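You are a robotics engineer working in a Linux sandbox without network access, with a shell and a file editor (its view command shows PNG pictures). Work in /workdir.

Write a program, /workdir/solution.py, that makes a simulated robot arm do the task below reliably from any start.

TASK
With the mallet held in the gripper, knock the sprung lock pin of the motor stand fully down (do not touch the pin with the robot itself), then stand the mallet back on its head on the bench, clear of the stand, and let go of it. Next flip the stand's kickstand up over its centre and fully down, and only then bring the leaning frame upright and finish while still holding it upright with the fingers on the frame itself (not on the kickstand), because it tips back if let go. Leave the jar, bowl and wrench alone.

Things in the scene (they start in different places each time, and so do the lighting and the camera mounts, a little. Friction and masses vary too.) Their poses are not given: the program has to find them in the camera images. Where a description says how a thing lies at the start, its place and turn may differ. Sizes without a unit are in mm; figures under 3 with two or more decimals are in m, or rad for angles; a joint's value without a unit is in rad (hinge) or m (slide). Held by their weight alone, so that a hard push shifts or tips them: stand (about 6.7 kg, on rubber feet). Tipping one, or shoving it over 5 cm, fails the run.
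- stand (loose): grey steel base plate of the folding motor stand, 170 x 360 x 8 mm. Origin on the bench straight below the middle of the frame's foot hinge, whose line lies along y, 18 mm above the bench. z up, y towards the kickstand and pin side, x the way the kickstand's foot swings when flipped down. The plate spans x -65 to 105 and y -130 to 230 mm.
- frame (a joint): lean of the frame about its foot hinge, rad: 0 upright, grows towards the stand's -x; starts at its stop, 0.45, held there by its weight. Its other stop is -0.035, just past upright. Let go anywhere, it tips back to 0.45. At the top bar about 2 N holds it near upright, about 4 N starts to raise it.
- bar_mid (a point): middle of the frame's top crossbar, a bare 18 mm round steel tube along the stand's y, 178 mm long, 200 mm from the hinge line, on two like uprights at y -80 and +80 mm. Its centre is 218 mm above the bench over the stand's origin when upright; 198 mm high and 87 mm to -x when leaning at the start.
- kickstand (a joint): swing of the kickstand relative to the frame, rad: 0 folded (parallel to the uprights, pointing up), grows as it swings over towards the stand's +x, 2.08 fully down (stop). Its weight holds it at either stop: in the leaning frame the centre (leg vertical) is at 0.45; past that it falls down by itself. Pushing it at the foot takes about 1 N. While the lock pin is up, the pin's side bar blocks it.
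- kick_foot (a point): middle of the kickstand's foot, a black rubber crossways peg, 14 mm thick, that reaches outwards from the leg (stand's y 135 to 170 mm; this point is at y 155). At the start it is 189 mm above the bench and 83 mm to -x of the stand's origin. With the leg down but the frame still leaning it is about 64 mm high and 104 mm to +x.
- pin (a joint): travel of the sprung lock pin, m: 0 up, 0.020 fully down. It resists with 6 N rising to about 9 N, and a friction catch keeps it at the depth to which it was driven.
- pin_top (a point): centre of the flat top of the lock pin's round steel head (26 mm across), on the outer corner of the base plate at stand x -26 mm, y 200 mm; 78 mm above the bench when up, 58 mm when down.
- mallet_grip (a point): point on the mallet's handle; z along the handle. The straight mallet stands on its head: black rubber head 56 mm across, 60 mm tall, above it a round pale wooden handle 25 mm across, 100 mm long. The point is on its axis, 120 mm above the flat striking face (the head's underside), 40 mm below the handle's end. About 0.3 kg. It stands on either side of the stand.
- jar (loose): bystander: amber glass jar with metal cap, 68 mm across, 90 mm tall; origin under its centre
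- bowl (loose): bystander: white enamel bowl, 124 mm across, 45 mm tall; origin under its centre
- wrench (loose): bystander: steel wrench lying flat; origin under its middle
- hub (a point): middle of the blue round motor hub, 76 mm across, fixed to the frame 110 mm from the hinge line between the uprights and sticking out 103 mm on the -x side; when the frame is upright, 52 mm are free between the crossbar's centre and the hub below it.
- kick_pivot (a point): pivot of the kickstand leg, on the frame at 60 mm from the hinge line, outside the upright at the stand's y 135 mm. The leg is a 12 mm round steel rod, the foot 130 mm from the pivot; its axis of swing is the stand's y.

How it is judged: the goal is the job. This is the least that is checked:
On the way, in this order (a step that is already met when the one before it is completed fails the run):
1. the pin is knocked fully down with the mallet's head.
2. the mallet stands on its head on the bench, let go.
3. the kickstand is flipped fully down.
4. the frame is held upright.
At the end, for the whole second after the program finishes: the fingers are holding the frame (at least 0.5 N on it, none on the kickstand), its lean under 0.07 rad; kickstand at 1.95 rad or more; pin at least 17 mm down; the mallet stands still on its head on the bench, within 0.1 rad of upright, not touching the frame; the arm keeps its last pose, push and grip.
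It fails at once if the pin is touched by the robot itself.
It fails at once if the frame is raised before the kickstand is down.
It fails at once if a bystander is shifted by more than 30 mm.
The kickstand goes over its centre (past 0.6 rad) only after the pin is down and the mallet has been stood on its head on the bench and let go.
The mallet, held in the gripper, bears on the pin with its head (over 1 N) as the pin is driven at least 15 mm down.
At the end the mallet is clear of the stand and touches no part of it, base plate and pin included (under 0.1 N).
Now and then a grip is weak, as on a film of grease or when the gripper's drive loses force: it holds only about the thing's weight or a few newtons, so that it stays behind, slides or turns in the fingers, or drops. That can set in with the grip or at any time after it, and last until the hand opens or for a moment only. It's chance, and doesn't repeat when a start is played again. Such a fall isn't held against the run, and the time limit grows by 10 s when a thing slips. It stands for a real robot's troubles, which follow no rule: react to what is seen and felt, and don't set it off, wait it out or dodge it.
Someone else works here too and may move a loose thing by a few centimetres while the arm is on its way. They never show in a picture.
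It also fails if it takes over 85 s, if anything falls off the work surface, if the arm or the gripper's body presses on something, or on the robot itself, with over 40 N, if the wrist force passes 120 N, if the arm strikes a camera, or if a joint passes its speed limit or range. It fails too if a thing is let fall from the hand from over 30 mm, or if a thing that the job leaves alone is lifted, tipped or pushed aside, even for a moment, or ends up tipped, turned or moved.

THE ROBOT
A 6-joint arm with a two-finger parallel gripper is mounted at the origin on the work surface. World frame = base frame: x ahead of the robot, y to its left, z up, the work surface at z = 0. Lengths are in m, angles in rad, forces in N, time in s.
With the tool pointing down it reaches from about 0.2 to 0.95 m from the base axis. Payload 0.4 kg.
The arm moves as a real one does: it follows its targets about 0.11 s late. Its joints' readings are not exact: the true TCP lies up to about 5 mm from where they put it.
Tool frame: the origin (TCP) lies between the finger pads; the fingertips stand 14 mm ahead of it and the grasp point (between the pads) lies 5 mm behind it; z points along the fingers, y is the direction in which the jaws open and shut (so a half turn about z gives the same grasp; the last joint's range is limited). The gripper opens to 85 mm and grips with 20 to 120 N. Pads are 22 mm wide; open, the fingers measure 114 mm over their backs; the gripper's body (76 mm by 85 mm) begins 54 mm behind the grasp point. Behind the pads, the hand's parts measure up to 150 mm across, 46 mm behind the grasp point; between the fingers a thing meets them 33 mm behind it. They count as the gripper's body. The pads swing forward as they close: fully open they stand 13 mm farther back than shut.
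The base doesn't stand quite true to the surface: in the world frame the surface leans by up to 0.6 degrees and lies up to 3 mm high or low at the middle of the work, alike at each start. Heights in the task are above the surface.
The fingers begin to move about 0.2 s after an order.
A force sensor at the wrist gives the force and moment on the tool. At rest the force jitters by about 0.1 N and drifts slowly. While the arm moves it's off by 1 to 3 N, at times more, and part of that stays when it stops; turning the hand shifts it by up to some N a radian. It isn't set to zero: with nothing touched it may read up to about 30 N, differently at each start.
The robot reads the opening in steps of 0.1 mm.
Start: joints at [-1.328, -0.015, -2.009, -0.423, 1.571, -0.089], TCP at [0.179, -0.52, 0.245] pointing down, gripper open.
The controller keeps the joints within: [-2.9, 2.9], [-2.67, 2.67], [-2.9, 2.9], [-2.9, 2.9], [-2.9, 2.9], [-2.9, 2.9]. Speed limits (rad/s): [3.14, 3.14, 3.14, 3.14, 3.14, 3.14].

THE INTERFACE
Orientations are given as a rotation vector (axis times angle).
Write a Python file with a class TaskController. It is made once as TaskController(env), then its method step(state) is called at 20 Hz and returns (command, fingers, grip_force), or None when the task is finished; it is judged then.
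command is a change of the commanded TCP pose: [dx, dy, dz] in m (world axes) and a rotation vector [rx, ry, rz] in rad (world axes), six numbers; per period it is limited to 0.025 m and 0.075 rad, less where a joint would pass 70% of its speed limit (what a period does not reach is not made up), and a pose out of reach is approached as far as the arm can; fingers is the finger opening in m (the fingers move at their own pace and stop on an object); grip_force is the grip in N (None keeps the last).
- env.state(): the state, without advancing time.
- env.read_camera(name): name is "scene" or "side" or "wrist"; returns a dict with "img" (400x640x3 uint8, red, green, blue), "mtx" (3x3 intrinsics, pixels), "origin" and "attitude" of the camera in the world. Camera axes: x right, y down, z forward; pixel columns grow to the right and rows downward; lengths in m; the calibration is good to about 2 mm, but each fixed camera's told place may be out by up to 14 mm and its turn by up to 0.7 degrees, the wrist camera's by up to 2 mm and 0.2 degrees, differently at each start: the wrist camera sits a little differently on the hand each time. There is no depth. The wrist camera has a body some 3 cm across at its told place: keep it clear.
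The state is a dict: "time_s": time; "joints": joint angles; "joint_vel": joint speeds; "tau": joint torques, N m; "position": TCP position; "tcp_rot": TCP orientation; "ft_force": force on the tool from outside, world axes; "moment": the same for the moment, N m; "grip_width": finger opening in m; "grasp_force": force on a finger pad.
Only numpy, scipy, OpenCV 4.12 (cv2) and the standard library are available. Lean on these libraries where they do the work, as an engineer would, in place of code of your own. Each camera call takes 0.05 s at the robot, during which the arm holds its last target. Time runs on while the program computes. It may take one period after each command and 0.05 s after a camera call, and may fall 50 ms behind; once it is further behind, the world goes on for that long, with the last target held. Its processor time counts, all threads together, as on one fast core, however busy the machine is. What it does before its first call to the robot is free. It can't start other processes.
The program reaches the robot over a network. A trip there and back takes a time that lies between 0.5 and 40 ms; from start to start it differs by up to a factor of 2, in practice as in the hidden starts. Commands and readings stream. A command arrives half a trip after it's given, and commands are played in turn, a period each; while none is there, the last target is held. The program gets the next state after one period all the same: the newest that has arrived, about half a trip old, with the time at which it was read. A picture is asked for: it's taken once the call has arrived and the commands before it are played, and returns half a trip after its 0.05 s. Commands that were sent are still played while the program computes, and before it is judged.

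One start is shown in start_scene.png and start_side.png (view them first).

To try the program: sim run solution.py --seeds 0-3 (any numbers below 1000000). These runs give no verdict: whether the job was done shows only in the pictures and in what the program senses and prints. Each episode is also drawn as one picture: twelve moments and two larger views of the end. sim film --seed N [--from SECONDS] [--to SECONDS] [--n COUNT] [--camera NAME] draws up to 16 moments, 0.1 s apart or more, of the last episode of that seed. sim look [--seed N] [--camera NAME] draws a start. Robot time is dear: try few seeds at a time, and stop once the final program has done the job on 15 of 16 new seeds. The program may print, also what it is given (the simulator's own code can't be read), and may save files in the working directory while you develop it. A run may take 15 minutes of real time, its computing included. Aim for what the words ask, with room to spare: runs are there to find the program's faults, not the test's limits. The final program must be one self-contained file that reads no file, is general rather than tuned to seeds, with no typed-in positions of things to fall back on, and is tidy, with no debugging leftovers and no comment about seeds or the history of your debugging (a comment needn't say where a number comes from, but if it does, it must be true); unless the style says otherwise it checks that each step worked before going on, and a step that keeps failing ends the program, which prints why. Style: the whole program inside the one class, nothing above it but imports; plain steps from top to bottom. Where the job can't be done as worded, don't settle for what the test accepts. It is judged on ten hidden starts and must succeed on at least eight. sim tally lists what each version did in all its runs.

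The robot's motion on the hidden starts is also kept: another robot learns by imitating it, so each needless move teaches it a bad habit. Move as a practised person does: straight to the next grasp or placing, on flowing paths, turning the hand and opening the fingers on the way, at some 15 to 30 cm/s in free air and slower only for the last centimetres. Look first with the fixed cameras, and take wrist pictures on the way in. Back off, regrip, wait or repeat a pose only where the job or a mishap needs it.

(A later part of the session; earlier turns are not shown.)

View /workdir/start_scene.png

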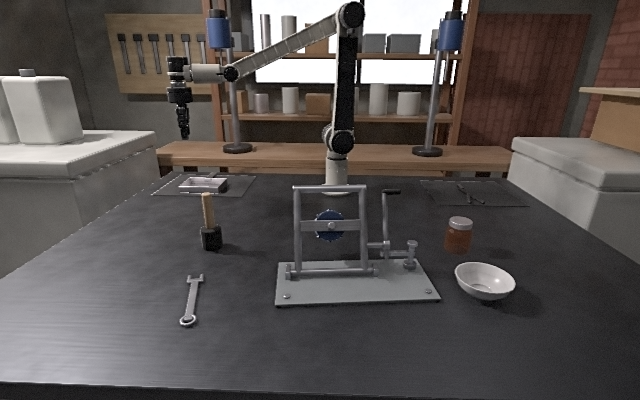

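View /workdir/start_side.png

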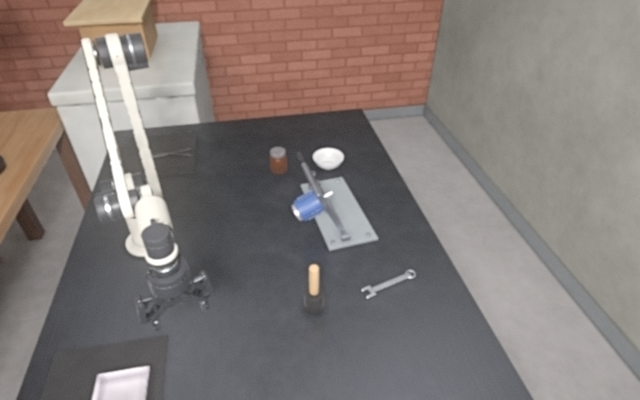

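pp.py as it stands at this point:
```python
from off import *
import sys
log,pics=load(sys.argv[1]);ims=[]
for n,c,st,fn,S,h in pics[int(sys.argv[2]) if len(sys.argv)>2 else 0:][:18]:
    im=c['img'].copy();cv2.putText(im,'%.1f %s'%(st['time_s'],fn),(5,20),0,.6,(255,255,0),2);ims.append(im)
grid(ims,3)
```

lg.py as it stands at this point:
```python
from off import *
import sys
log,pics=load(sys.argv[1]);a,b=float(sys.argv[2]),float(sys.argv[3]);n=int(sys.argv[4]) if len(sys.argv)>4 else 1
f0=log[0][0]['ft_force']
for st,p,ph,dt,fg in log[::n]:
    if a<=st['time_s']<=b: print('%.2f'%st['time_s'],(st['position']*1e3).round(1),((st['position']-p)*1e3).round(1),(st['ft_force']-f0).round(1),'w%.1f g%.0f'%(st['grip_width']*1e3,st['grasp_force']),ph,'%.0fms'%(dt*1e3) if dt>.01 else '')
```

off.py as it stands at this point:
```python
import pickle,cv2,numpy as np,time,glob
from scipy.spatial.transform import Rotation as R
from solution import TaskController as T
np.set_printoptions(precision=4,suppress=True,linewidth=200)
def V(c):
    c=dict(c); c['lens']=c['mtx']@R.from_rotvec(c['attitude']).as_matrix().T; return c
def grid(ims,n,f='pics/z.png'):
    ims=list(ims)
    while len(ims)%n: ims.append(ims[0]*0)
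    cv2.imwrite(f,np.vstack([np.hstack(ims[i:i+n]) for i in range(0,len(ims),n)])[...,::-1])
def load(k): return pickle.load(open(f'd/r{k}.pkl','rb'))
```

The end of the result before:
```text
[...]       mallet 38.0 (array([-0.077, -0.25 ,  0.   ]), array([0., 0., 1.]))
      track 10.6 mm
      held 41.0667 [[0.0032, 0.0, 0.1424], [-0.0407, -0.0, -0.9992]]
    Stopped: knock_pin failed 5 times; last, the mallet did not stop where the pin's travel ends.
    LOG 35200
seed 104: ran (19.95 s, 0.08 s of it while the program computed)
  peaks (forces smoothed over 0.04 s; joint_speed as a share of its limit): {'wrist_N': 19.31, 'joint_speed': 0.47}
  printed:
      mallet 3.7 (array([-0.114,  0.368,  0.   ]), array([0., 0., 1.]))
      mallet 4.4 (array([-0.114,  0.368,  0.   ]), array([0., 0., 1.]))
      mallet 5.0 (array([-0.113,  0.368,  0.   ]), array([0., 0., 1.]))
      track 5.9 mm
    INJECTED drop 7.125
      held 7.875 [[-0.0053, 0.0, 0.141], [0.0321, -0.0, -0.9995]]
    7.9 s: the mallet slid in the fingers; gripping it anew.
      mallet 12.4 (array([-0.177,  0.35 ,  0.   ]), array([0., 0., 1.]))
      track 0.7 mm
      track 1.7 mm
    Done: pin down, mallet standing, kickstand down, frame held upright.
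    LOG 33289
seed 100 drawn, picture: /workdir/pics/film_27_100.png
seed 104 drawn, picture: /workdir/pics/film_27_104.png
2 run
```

```bash
cd /workdir; python3 pp.py 35200 5; python3 lg.py 35200 4.8 12.2 4;  python3 lg.py 35200 29 42 4; python3 lg.py 33289 7 9.5 2
```

View /workdir/pics/z.png

```text
4.88 [ 547.2 -142.1  250.8] [-32.2 -40.4  -4. ] [ 0.5  0.4 -1.7] w23.1 g69 knock_pin/carry/follow 
5.08 [578.5 -94.7 252.5] [ -8.4 -50.   -2.2] [ 0.7  0.6 -1.2] w31.0 g0 knock_pin/carry/follow 
5.28 [586.2 -36.5 253.1] [  1.3 -45.8  -1.6] [0.1 0.4 0.8] w27.5 g0 knock_pin/carry/follow 
5.48 [585.3   9.2 253.3] [-0.6 19.  -0.1] [-0.6  5.1  0.1] w0.3 g0 back_off/open_to/wait 
5.68 [585.8 -11.3 253.7] [-0.2 -1.5  0.3] [-0.   0.1  0.4] w10.8 g0 back_off/open_to/wait 
5.88 [585.9 -11.2 253.8] [-0.  -1.4  0.2] [0.1 0.6 0.3] w40.8 g0 back_off/follow 
6.08 [585.8  -9.3 253.8] [ -0.1   0.5 -12.8] [0.5 0.4 0.6] w70.0 g0 back_off/follow 
6.28 [585.2  -8.7 269. ] [ -0.8   1.1 -21. ] [0.1 0.4 0.6] w85.0 g0 back_off/follow 
6.48 [586.4  -8.8 291.3] [ 0.5  1.  -2.2] [0.2 0.6 1.3] w85.0 g0 back_off/follow 
6.68 [585.8  -8.9 293.2] [-0.1  0.9 -0.3] [0.5 0.4 0.5] w85.0 g0 back_off/wait 
7.02 [586.1 -10.2 293.8] [-4.  11.6  0.3] [0.4 0.9 0. ] w85.0 g0 knock_pin/go_to_mallet/follow 
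7.22 [592.9 -29.  295.5] [-13.3  39.1   2.1] [-0.1  1.4  0.3] w85.0 g0 knock_pin/go_to_mallet/follow 
7.42 [609.3 -76.5 295. ] [-14.9  43.5   1.6] [-0.3  1.  -0.6] w85.0 g0 knock_pin/go_to_mallet/follow 
7.62 [ 627.2 -128.5  295. ] [-15.   43.3   1.6] [ 0.6 -0.8 -0.2] w85.0 g0 knock_pin/go_to_mallet/follow 
7.89 [ 647.7 -197.6  294.8] [-12.6  25.9   2.5] [-1.2 -3.5  0.5] w85.0 g0 knock_pin/grasp_mallet/follow 
8.09 [ 663.1 -230.8  292.1] [-10.3  27.5  18. ] [-0.1 -0.8  1. ] w85.0 g0 knock_pin/grasp_mallet/follow 
8.29 [ 673.  -262.3  270.7] [-5.2  4.6 27.1] [ 0.9 -0.2  0.4] w85.0 g0 knock_pin/grasp_mallet/follow 
8.49 [ 678.  -270.5  240.1] [-4.3  3.2 27.2] [ 0.8 -0.1  0.3] w85.0 g0 knock_pin/grasp_mallet/follow 
8.69 [ 683.  -275.   209.5] [-3.4  5.4 27.2] [ 0.8 -0.3 -0.4] w85.0 g0 knock_pin/grasp_mallet/follow 
8.89 [ 687.1 -281.9  178.8] [-3.4  5.3 27.1] [-0.6 -0.5  0.5] w85.0 g0 knock_pin/grasp_mallet/follow 
9.09 [ 691.3 -288.7  148.1] [-3.4  5.3 27.1] [-0.6 -0.1  0.6] w85.0 g0 knock_pin/grasp_mallet/follow 
9.29 [ 695.4 -295.5  117.4] [-3.3  5.  25.9] [ 0.1 -0.6 -0.4] w85.0 g0 knock_pin/grasp_mallet/follow 
9.56 [ 697.5 -304.8   86.2] [-2.3 -2.9  9.2] [-0.3 -1.  -0.3] w85.0 g0 knock_pin/grasp_mallet/follow 
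9.76 [ 699.8 -303.2   77.9] [  3.5 -10.5  15.6] [ 0.1 -0.   0.4] w85.0 g0 knock_pin/grasp_mallet/follow 
9.96 [ 695.7 -292.1   59.5] [  4.1 -11.5  16.2] [-1.   0.6  0.6] w85.0 g0 knock_pin/grasp_mallet/follow 
10.16 [ 691.5 -276.7   39.2] [ 4.1 -6.9 12.9] [-0.3 -0.4 -0.9] w85.0 g0 knock_pin/grasp_mallet/follow 
10.43 [ 687.5 -268.    25.1] [-0.8  1.4  0.2] [-0.4  0.1  0.5] w85.0 g0 knock_pin/grasp_mallet/follow 
10.62 [ 688.6 -270.    26.5] [-5.5  6.3 -6.8] [-0.3  1.  -0.5] w85.0 g0 knock_pin/grasp_mallet/close_on_mallet/close_on/wait 50ms
10.89 [ 694.4 -276.5   34.2] [-0.6  1.  -0.5] [-0.4  0.7  0.3] w85.0 g0 knock_pin/grasp_mallet/close_on_mallet/close_on/wait 
11.09 [ 695.  -277.3   34.8] [-0.   0.1  0.1] [-0.4  0.5  0.3] w61.0 g0 knock_pin/grasp_mallet/close_on_mallet/close_on/wait 
11.29 [ 695.  -277.4   34.8] [-0.   0.1  0.1] [-0.3  0.6  0. ] w30.4 g0 knock_pin/grasp_mallet/close_on_mallet/close_on/wait 
11.49 [ 695.2 -277.7   35.1] [ 0.2 -0.3  0.4] [0.4 0.1 0.6] w19.4 g118 knock_pin/grasp_mallet/close_on_mallet/close_on/wait 
11.69 [ 695.2 -277.7   35.1] [ 0.2 -0.3  0.4] [0.3 0.3 0.5] w19.4 g118 knock_pin/grasp_mallet/close_on_mallet/close_on/wait 
11.89 [ 695.2 -277.7   35.1] [ 0.2 -0.3  0.4] [0.3 0.2 0.4] w19.4 g118 knock_pin/grasp_mallet/close_on_mallet/close_on/wait 
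12.09 [ 695.2 -277.7   35.1] [-0. -0.  0.] [0.2 0.4 0.1] w19.4 g118 back_off/open_to/wait 
29.01 [ 679.1 -258.1  268. ] [-3.   5.2 29.9] [-0.3  0.5  2.1] w85.0 g0 knock_pin/grasp_mallet/follow 
29.21 [ 683.1 -262.7  235.9] [-4.7  7.4 28.2] [0.8 0.8 0.4] w85.0 g0 knock_pin/grasp_mallet/follow 
29.41 [ 688.7 -270.2  205.5] [-4.7  6.8 28.2] [0.7 1.  0.6] w85.0 g0 knock_pin/grasp_mallet/follow 
29.61 [ 694.4 -277.1  175.1] [-4.6  6.8 28.3] [-0.5  0.6 -0.2] w85.0 g0 knock_pin/grasp_mallet/follow 
29.81 [ 700.1 -284.1  144.7] [-4.5  6.7 28.3] [ 0.6 -0.8  0.9] w85.0 g0 knock_pin/grasp_mallet/follow 
30.01 [ 705.6 -291.   114.5] [-3.3  5.  21.6] [-0.7  1.   0.2] w85.0 g0 knock_pin/grasp_mallet/follow 43ms
30.27 [ 708.4 -297.4   93.6] [ 1.1 -5.4 11.6] [ 0.7 -0.1  0.6] w85.0 g0 knock_pin/grasp_mallet/follow 
30.48 [ 707.1 -292.5   81.1] [  5.4 -11.8  17.4] [ 0.6 -0.1  0.5] w85.0 g0 knock_pin/grasp_mallet/follow 
30.68 [ 700.5 -278.7   58.3] [ 4.6 -9.5 13.5] [ 0.2  0.4 -0.2] w85.0 g0 knock_pin/grasp_mallet/follow 
31.00 [ 694.  -263.3   37. ] [ 1.5 -1.   3.5] [-0.2 -0.1  0.1] w85.0 g0 knock_pin/grasp_mallet/close_on_mallet/close_on/wait 
31.20 [ 692.7 -262.1   33.9] [ 0.4 -0.3  1.1] [ 0.2  0.5 -0.1] w81.5 g0 knock_pin/grasp_mallet/close_on_mallet/close_on/wait 
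31.40 [ 692.5 -261.9   33.2] [ 0.2 -0.1  0.4] [0.2 0.1 0.2] w53.7 g0 knock_pin/grasp_mallet/close_on_mallet/close_on/wait 
31.60 [ 692.5 -262.1   33.2] [ 0.2 -0.2  0.4] [ 0.7 -1.3  0.6] w22.7 g54 knock_pin/grasp_mallet/close_on_mallet/close_on/wait 
31.93 [ 692.5 -262.3   33.7] [  0.2  -0.4 -11.4] [ 0.6 -0.3 -0.4] w19.9 g118 knock_pin/set_mallet_down/carry/follow 
32.13 [ 689.3 -259.8   48.3] [ -1.9   1.9 -44.3] [-0.7  0.5 -4.7] w19.9 g118 knock_pin/set_mallet_down/carry/follow 
32.33 [ 688.9 -260.9   99. ] [ 15.5  -1.7 -34.2] [ 1.9  0.3 -1.8] w19.9 g118 knock_pin/set_mallet_down/carry/follow 
32.53 [ 670.  -258.3  137.3] [ 26.3  -3.1 -13. ] [-0.2  0.1 -0.8] w19.9 g118 knock_pin/set_mallet_down/carry/follow 
32.73 [ 640.4 -253.   153.8] [ 26.7  -1.8 -11.7] [-0.2 -0.2 -1.4] w19.9 g118 knock_pin/set_mallet_down/carry/follow 
32.93 [ 610.4 -248.8  169. ] [ 26.6  -1.7 -11.8] [-1.   0.3 -2.1] w19.9 g118 knock_pin/set_mallet_down/carry/follow 
33.13 [ 580.3 -245.   184.1] [ 26.4  -2.  -12. ] [ 0.2  1.  -1.5] w19.9 g118 knock_pin/set_mallet_down/carry/follow 
33.33 [ 550.4 -241.   199.2] [ 26.4  -2.2 -12.1] [-0.2  0.1 -2. ] w19.9 g118 knock_pin/set_mallet_down/carry/follow 
33.53 [ 520.4 -237.2  214.4] [ 26.4  -2.4 -12.2] [ 1.4  1.  -2.7] w19.9 g118 knock_pin/set_mallet_down/carry/follow 
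33.80 [ 489.2 -232.7  230.5] [21.9 -1.5 -1.9] [ 3.   3.4 -2.1] w19.9 g118 knock_pin/set_mallet_down/follow 
34.00 [ 466.7 -231.6  230.8] [ 6.4 -1.4 24.7] [-0.7  1.  -1.7] w19.9 g118 knock_pin/set_mallet_down/follow 
34.20 [ 461.  -231.4  203.3] [ 0.7 -1.3 30.6] [-0.5  0.3 -1.3] w19.9 g118 knock_pin/set_mallet_down/follow 
34.40 [ 460.1 -230.   169. ] [-0.2  0.1 28.5] [ 0.3  0.5 -2.3] w19.9 g118 knock_pin/set_mallet_down/follow 
34.60 [ 460.4 -228.9  138.9] [ 0.1  1.2 11.9] [ 0.6  0.4 -2.6] w19.9 g118 knock_pin/set_mallet_down/follow 
34.80 [ 460.6 -229.3  128.5] [0.2 0.8 4.7] [ 0.1  0.1 -1.9] w19.9 g118 knock_pin/set_mallet_down/press 
35.00 [ 460.7 -229.6  124.1] [0.4 0.6 4.3] [-0.7  0.3 -0.4] w19.9 g118 knock_pin/set_mallet_down/press 
35.20 [ 461.1 -230.   123.9] [0.7 0.2 2.1] [-2.   1.5  6.3] w19.9 g119 knock_pin/set_mallet_down/open_to/wait 
35.40 [ 460.8 -230.8  121.8] [ 0.7 -0.6 -0.1] [-0.1  1.2  0.2] w38.1 g0 knock_pin/set_mallet_down/follow 
35.60 [ 459.5 -230.6  122.3] [12.1  0.  -9.5] [0.4 0.3 0.1] w60.0 g0 knock_pin/set_mallet_down/follow 
35.80 [ 442.3 -231.2  135.7] [ 25.5   0.6 -19.7] [0.2 0.6 0.6] w60.0 g0 knock_pin/set_mallet_down/follow 
36.00 [ 412.2 -232.8  159.5] [ 22.9   0.  -18.3] [-0.4 -0.7  0.5] w60.0 g0 knock_pin/set_mallet_down/go_to_mallet/follow 
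36.20 [ 389.  -234.8  180. ] [ -4.6  -2.3 -13.6] [-1.8  0.2  0.5] w63.5 g0 knock_pin/set_mallet_down/go_to_mallet/follow 
36.40 [ 395.5 -234.4  192.9] [-17.5  -2.7 -17.2] [-0.7  0.3 -0.3] w85.0 g0 knock_pin/set_mallet_down/go_to_mallet/follow 
36.60 [ 414.8 -233.   209.6] [-17.6  -2.1 -17.4] [0.4 0.3 0. ] w85.0 g0 knock_pin/set_mallet_down/go_to_mallet/follow 
36.87 [ 436.1 -231.1  230.2] [-15.1  -1.   -9.5] [-1.1  0.9 -0.5] w85.0 g0 knock_pin/grasp_mallet/follow 
37.07 [ 452.2 -229.7  237.7] [-6.6  0.2 15. ] [0.6 0.6 0.9] w85.0 g0 knock_pin/grasp_mallet/follow 
37.27 [ 458.3 -229.8  218.1] [-0.4  0.4 25.3] [-0.   0.5  0.1] w85.0 g0 knock_pin/grasp_mallet/follow 
37.53 [ 458.7 -230.5  188.3] [ 0.  -0.2 10.5] [0.2 0.  0.8] w85.0 g0 knock_pin/grasp_mallet/follow 
37.73 [ 459.2 -230.5  176.3] [-0.4 -0.3 16.4] [0.5 0.6 1.3] w85.0 g0 knock_pin/grasp_mallet/follow 
37.93 [ 460.1 -230.2  156.4] [-0.6 -0.1 17.1] [0.2 0.4 0.5] w85.0 g0 knock_pin/grasp_mallet/follow 
38.20 [ 461.  -230.1  137.7] [0.  0.  3.7] [ 0.3  0.2 -0.2] w85.0 g0 knock_pin/grasp_mallet/close_on_mallet/close_on/wait 
38.40 [ 461.1 -230.1  134.5] [0.1 0.  0.5] [-0.4  0.4  0.2] w68.1 g0 knock_pin/grasp_mallet/close_on_mallet/close_on/wait 
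38.60 [ 461.1 -230.1  134.4] [ 0.2 -0.   0.4] [-0.3  0.4  0.3] w38.3 g0 knock_pin/grasp_mallet/close_on_mallet/close_on/wait 
38.87 [ 461.4 -230.3  134.7] [ 0.4 -0.2 -5.1] [-0.3  0.2  3.2] w23.1 g68 knock_pin/carry/follow 
39.07 [ 456.7 -229.   139.9] [ -4.3   1.1 -41.1] [-0.1  0.7 -3.7] w23.8 g37 knock_pin/carry/follow 
39.27 [ 458.4 -228.9  183.9] [ -6.8  -2.9 -48.7] [ 0.4  1.2 -3.3] w23.8 g37 knock_pin/carry/follow 
39.47 [ 467.  -223.7  232.6] [-28.4 -27.1 -21.7] [-1.3  0.3 -0.4] w23.8 g36 knock_pin/carry/follow 
39.67 [ 499.2 -192.6  251.1] [-35.7 -34.4  -3.5] [-1.   0.5 -1.7] w23.8 g36 knock_pin/carry/follow 
39.87 [ 538.3 -153.1  251.4] [-34.3 -37.8  -3.3] [-0.1 -0.2 -2.1] w23.8 g36 knock_pin/carry/follow 
40.07 [ 572.8 -108.8  251.4] [-14.2 -50.4  -3.3] [ 0.8 -0.7 -2.1] w23.8 g36 knock_pin/carry/follow 
40.27 [584.9 -50.4 251.3] [ -0.4 -46.2  -3.4] [ 0.9  0.6 -2.3] w23.8 g34 knock_pin/carry/follow 
40.47 [585.1   3.9 252.1] [  1.7 -45.9  -2.6] [ 0.3 -0.2 -2.5] w23.8 g34 knock_pin/carry/follow 
40.67 [582.1  58.4 252. ] [  0.7 -45.3  -2.6] [ 0.5  0.6 -0.9] w23.7 g37 knock_pin/carry/follow 
40.87 [578.3 112.3 251.2] [  8.4 -46.2  -3.5] [ 1.4  1.4 -2.4] w23.7 g37 knock_pin/carry/follow 
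41.07 [563.4 164.9 251.9] [ 31.  -31.6  -2.5] [ 1.1 -1.2 -1.5] w23.7 g37 knock_pin/follow 32ms
41.33 [526.5 198.5 252.2] [ 24.  -21.3   8. ] [ 0.6  0.3 -1.3] w23.7 g37 knock_pin/follow 
41.53 [502.2 221.6 240.5] [-0.6 -4.5 20.8] [-0.8  0.8 -1.6] w23.6 g37 knock_pin/follow 
41.73 [504.7 226.7 218.5] [-2.  -2.2 18.4] [-0.6  0.   4.5] w23.6 g38 knock_pin/follow 
41.93 [508.7 227.2 202.1] [ 1.5 -2.   5.8] [-0.4  0.6  4.3] w23.6 g45 knock_pin/press 
7.03 [527.9 276.2 251.6] [-10.   28.5  -1.9] [ 2.6 -6.8 -3.6] w23.1 g69 knock_pin/follow 
7.12 [530.2 267.1 251.9] [-15.   40.1   3.5] [-2.6  4.7 -3.7] w23.1 g69 knock_pin/follow 
7.22 [539.  243.6 250.4] [-9.7 27.3 12.3] [ 0.1 -0.5 -2.7] w23.1 g69 knock_pin/follow 
7.33 [545.8 224.3 245.4] [-3.7 10.8 20.1] [ 0.2 -0.3 -3.1] w23.1 g69 knock_pin/follow 
7.42 [549.4 216.3 237. ] [-0.2  3.7 24.8] [-0.1 -0.1  0.5] w30.7 g0 knock_pin/follow 
7.53 [550.2 213.5 224.7] [ 0.5  1.8 24.5] [0.6 0.2 0.4] w31.0 g0 knock_pin/follow 
7.62 [550.3 212.4 211.9] [ 0.5  1.2 19.6] [ 0.2 -0.4 -0.2] w31.0 g0 knock_pin/follow 
7.72 [550.3 212.9 201.3] [ 0.5  1.8 11.6] [-0.5 -0.6  4.2] w23.2 g68 knock_pin/follow 
7.83 [551.1 213.2 196.7] [1.3 2.2 8.2] [-3.9 -0.5 11.4] w23.1 g68 knock_pin/press 
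8.00 [552.5 213.5 196.6] [2.6 2.3 8. ] [-6.6 -2.4 17.5] w23.1 g69 knock_pin/open_to/wait 
8.10 [552.7 213.5 196.6] [2.5 1.4 7.7] [-6.7 -2.7 17.4] w23.1 g69 knock_pin/open_to/wait 
8.20 [552.6 213.7 195.9] [2.  0.5 6.6] [1.4 0.1 2.6] w25.5 g0 knock_pin/open_to/wait 
8.30 [550.4 214.2 190.8] [-0.4  0.5  1.3] [-0.3  0.2 -0.3] w40.0 g0 knock_pin/follow 
8.40 [550.1 214.1 189.3] [-0.7  0.4 -0.3] [-0.3 -0.  -0. ] w45.0 g0 knock_pin/close_on_mallet/close_on/wait 
8.50 [549.9 213.9 188.6] [-0.9  0.2 -1. ] [-0.2 -0.2  0. ] w45.0 g0 knock_pin/close_on_mallet/close_on/wait 
8.60 [549.8 213.8 188.4] [-0.9  0.1 -1.1] [-0.1 -0.1  0.1] w45.0 g0 knock_pin/close_on_mallet/close_on/wait 
8.70 [549.8 213.7 188.4] [-1.   0.  -1.2] [-0.   0.1 -0. ] w35.5 g0 knock_pin/close_on_mallet/close_on/wait 
8.80 [550.  213.8 188.6] [-0.8  0.1 -1.2] [-0.1  0.4 -0.3] w23.2 g69 stand_mallet/set_mallet_down/carry/follow 78ms
9.05 [550.  213.8 188.7] [-0.8  0.1 -6.3] [-0.4  0.5 -1.5] w23.1 g69 stand_mallet/set_mallet_down/carry/follow 
9.15 [549.8 213.5 188.8] [ -0.8  -0.5 -21.6] [ 0.4 -0.1 -3.6] w23.1 g69 stand_mallet/set_mallet_down/carry/follow 
9.25 [548.9 212.9 194.7] [  1.7  -5.3 -37.5] [ 0.8  0.1 -5.1] w23.1 g69 stand_mallet/set_mallet_down/carry/follow 
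9.35 [549.3 212.8 212.5] [ 12.5 -17.8 -35.1] [ 0.   0.8 -3.8] w23.1 g69 stand_mallet/set_mallet_down/carry/follow 
9.45 [545.8 217.7 233.2] [ 24.7 -32.1 -19.5] [ 1.1 -0.2 -2.6] w23.1 g69 stand_mallet/set_mallet_down/carry/follow
```

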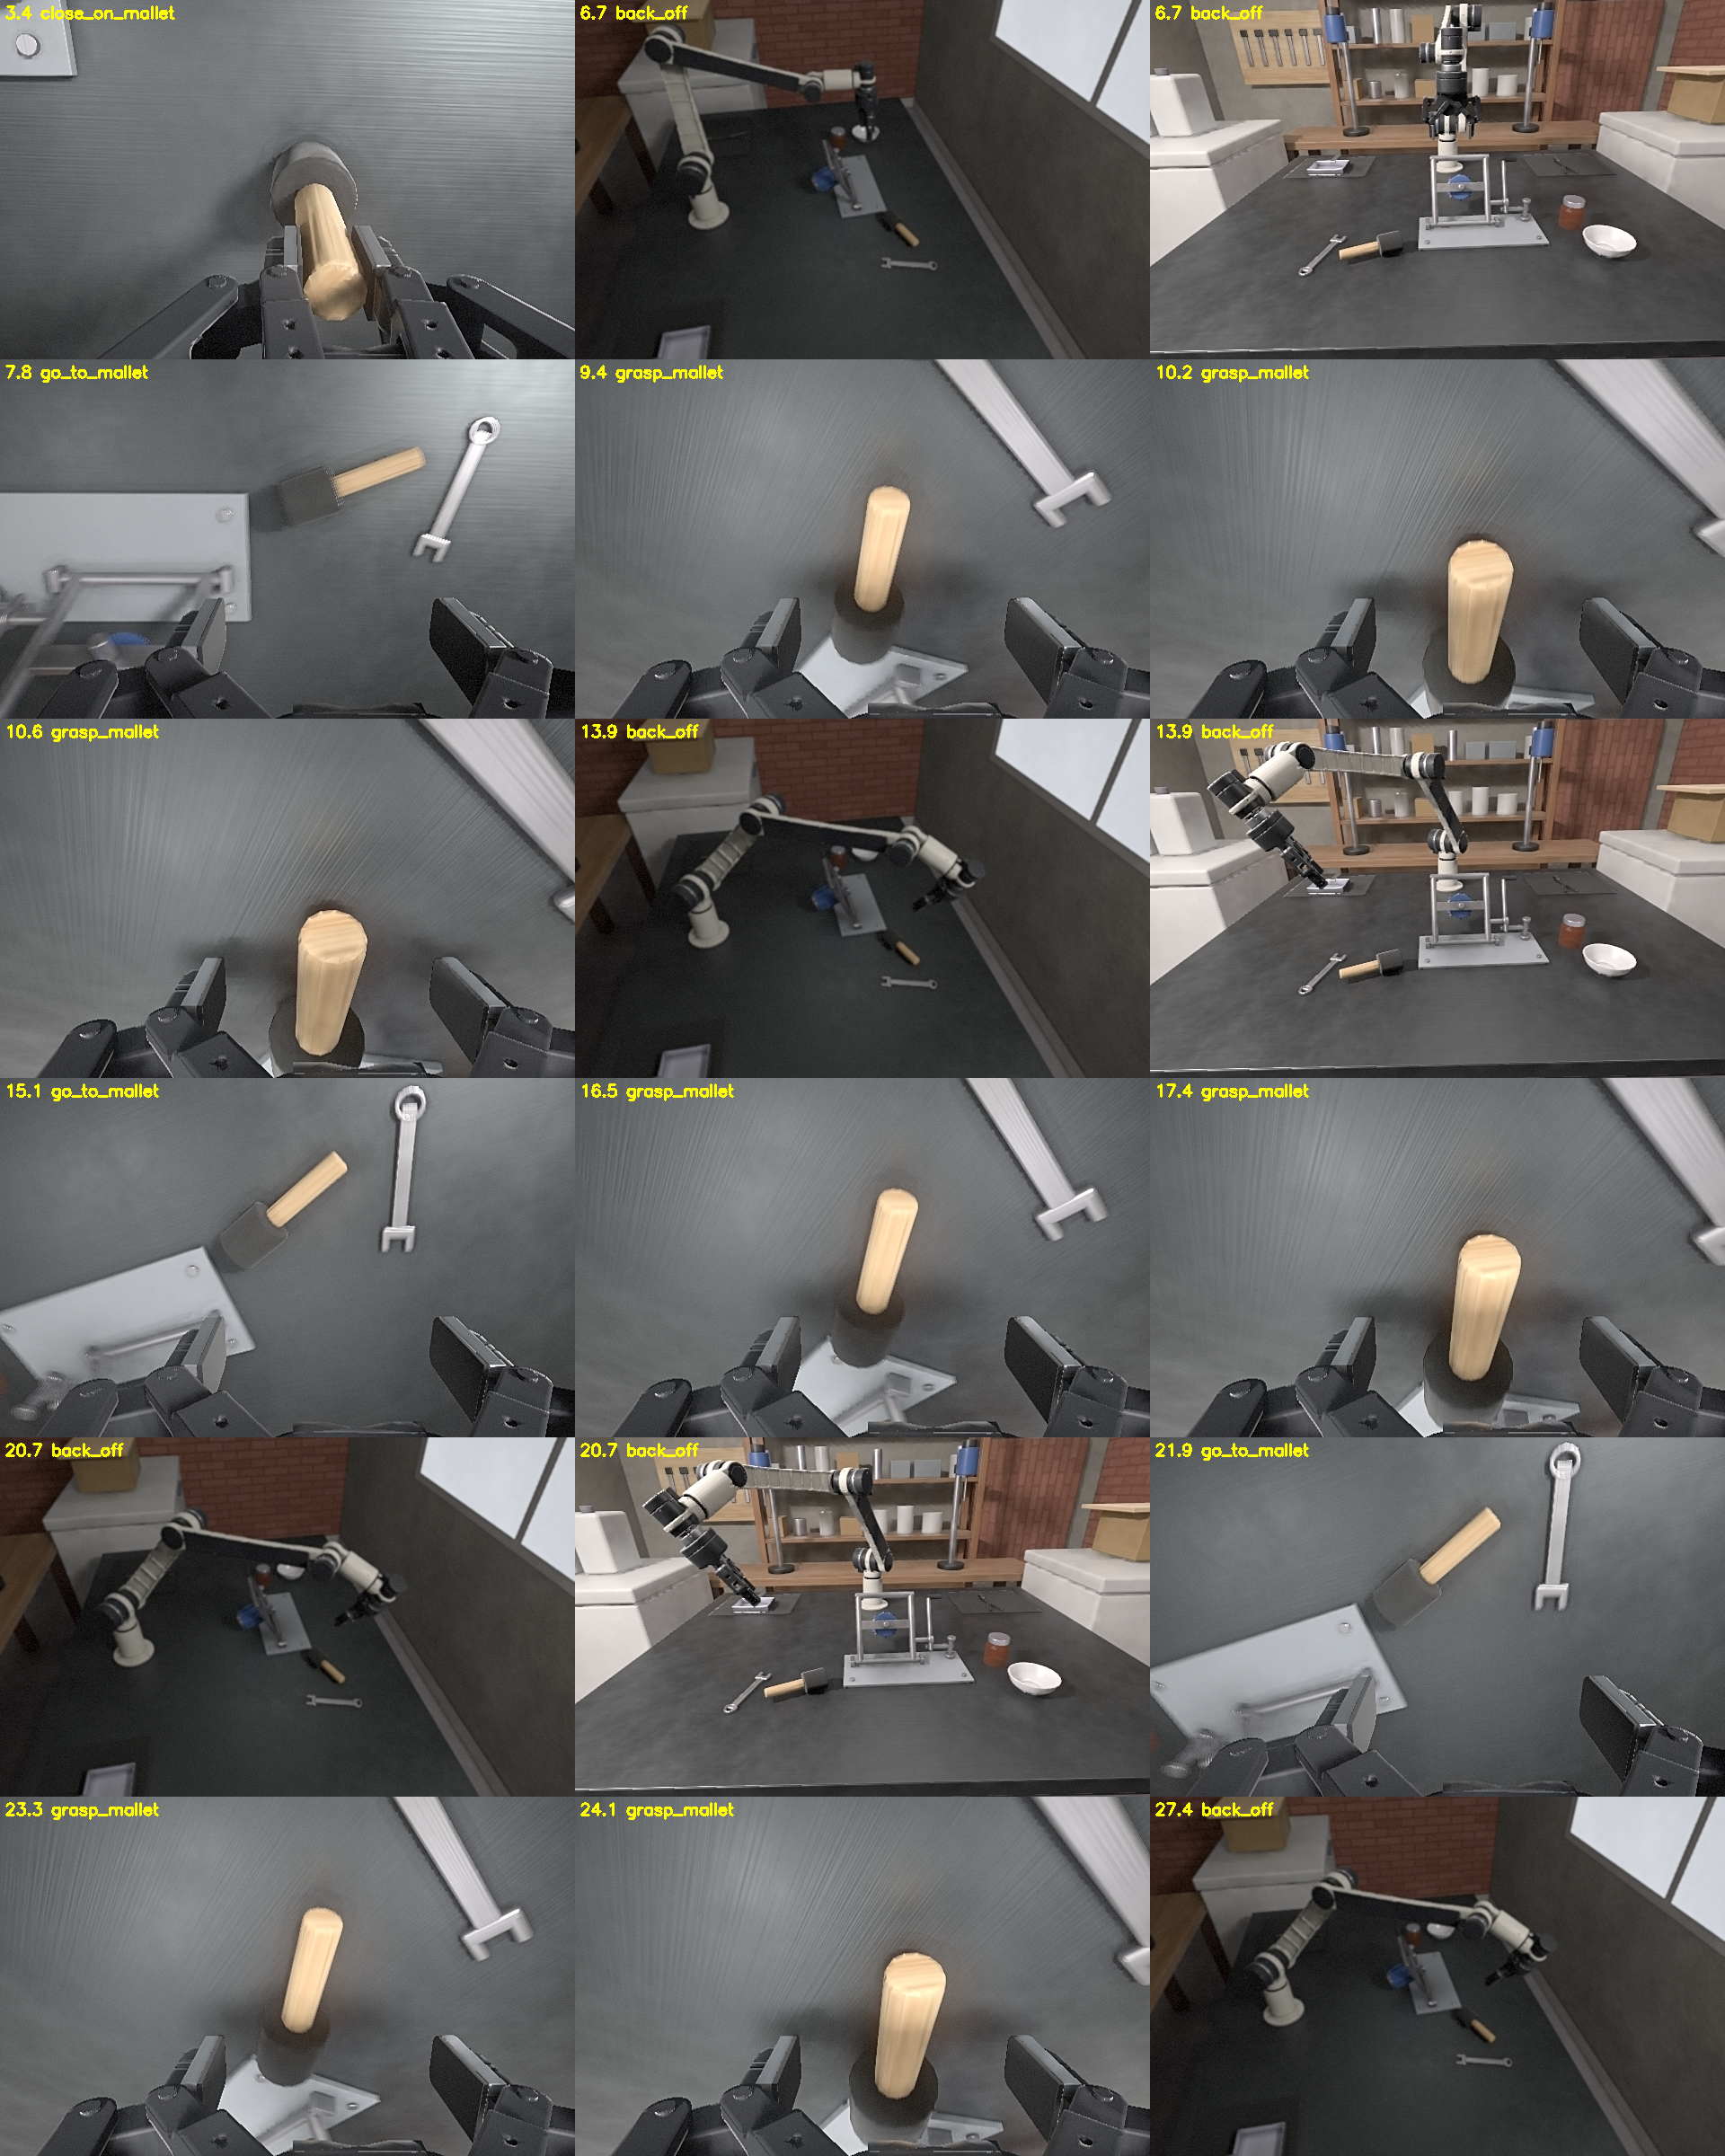

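```bash
cd /workdir; python3 lg.py 35200 41.6 50 2; cat > t8.py <<'E'
from off import *
t=T(None);ims=[]
log,pics=load('35200')
orig=T.fit_handle
def fh(*a):
    r=orig(t,*a);print('    fit',round(r[0],2),*r[1]);return r
t.fit_handle=fh
for n,c,st,fn,S,h in pics:
    if n=='wrist' and (9<st['time_s']<10.4 or 17<st['time_s']<18 or st['time_s']>38.5):
        c=V(c);t.stand=S;t.state=st;print(st['time_s'],fn);im=c['img'].copy()
        for p in t.wood(c): p=p.astype(int);im[p[:,1],p[:,0]]=(0,255,0)
        ims.append(im)
        if fn=='grasp_mallet': t.fit_mallet(c)
        elif fn=='close_on_mallet':
            tool=R.from_rotvec(st['tcp_rot']);t.hand_camera={"origin": tool.inv().apply(c["origin"] - st['position']),"lens": c["lens"] @ tool.as_matrix()};t.held=(.134*t.UP,-t.UP);t.track_held(c)
        else: t.held=h;t.track_held(c)
grid(ims,3)
E
python3 t8.py
```

View /workdir/pics/z.png

```text
41.63 [501.7 225.2 229.7] [-3.4 -2.6 21.9] [-0.   0.3 -1.7] w23.6 g37 knock_pin/follow 
41.73 [504.7 226.7 218.5] [-2.  -2.2 18.4] [-0.6  0.   4.5] w23.6 g38 knock_pin/follow 
41.83 [507.6 227.5 209.1] [ 0.4 -1.7 11.6] [ 0.1 -0.4  4.6] w23.6 g41 knock_pin/follow 
41.93 [508.7 227.2 202.1] [ 1.5 -2.   5.8] [-0.4  0.6  4.3] w23.6 g45 knock_pin/press 
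42.03 [508.9 227.3 199.3] [ 1.7 -1.9  5. ] [-1.1 -0.3  4.6] w23.6 g46 knock_pin/press 
42.13 [508.3 227.6 196.6] [ 1.1 -1.6  4.2] [-0.3 -0.5  4.2] w23.8 g39 knock_pin/press 
42.23 [507.7 227.9 193.8] [ 0.5 -1.3  3.5] [-0.6 -1.   3.7] w23.8 g37 knock_pin/press 
42.33 [507.8 228.1 192.2] [ 0.6 -1.1  3.8] [-1.2 -1.8  5.7] w23.2 g68 knock_pin/press 
42.43 [507.8 228.2 190.2] [ 0.6 -1.   3.9] [-1.5 -2.2  5.5] w23.2 g68 knock_pin/press 
42.53 [508.2 228.4 189. ] [ 1.  -0.8  4.7] [-3.2 -3.1 10.7] w23.2 g69 knock_pin/press 
42.63 [509.1 228.6 189. ] [ 1.9 -0.6  5.6] [-5.6 -4.7 16.3] w23.2 g69  10ms
9.3917 grasp_mallet
    fit 67.0 [ 0.7165 -0.3168  0.    ] [0. 0. 1.]
    fit 82.86 [ 0.7187 -0.3219  0.008 ] [0. 0. 1.]
    fit 225.36 [0.3111 0.5442 0.078 ] [0. 0. 1.]
    fit 4.26 [ 0.7298 -0.3582  0.0279] [-0.4128  0.9052  0.1007]
    fit 5.92 [ 0.6426 -0.1366  0.0454] [ 0.2877 -0.9046 -0.3145]
    fit 7.2 [ 0.7167 -0.3578  0.028 ] [-0.2607  0.9648  0.0343]
10.2083 grasp_mallet
    fit 163.31 [0.2198 0.5388 0.    ] [0. 0. 1.]
    fit 163.65 [-0.0559  1.3053  0.008 ] [0. 0. 1.]
    fit 190.73 [0.2401 0.7438 0.078 ] [0. 0. 1.]
    fit 2.18 [ 0.7264 -0.3554  0.028 ] [-0.3921  0.9199  0.0033]
    fit 2.0 [ 0.6445 -0.1653  0.0279] [ 0.4097 -0.9092  0.0739]
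    fit 189.59 [0.6304 2.2623 0.0601] [-0.0008  0.0032 -1.    ]
17.3583 grasp_mallet
    fit 174.31 [0.2707 0.3674 0.    ] [0. 0. 1.]
    fit 178.77 [0.3394 0.2456 0.008 ] [0. 0. 1.]
    fit 288.16 [ 0.5129 -0.0636  0.078 ] [0. 0. 1.]
    fit 3.98 [ 0.7306 -0.3523  0.0284] [-0.4174  0.9087 -0.0059]
    fit 3.75 [ 0.6455 -0.1797  0.0276] [ 0.4815 -0.8598  0.1702]
    fit 15.65 [ 0.6069 -0.1821  0.0651] [ 0.2372 -0.0861 -0.9676]
    fit 84.8 [0.2146 0.5592 0.    ] [0. 0. 1.]
    fit 87.75 [0.2008 0.5823 0.008 ] [0. 0. 1.]
    fit 95.23 [-0.8407  2.3943  0.078 ] [0. 0. 1.]
    fit 12.2 [ 0.6345 -0.1577  0.0511] [-0.5094  0.8172 -0.2697]
    fit 17.25 [0.4943 0.049  0.036 ] [ 0.562  -0.8271  0.003 ]
    fit 18.59 [0.3496 0.3075 0.0691] [-0.0395  0.0161 -0.9991]
38.7 close_on_mallet
    fit 1.78 [-0.0026  0.      0.1292] [ 0.052  -0.     -0.9986]
41.0667 knock_pin
    fit 1.28 [0.0009 0.     0.1398] [-0.006 -0.    -1.   ]
42.6333 knock_pin
    fit 1.84 [-0.0115  0.      0.1245] [ 0.0748 -0.     -0.9972]
```

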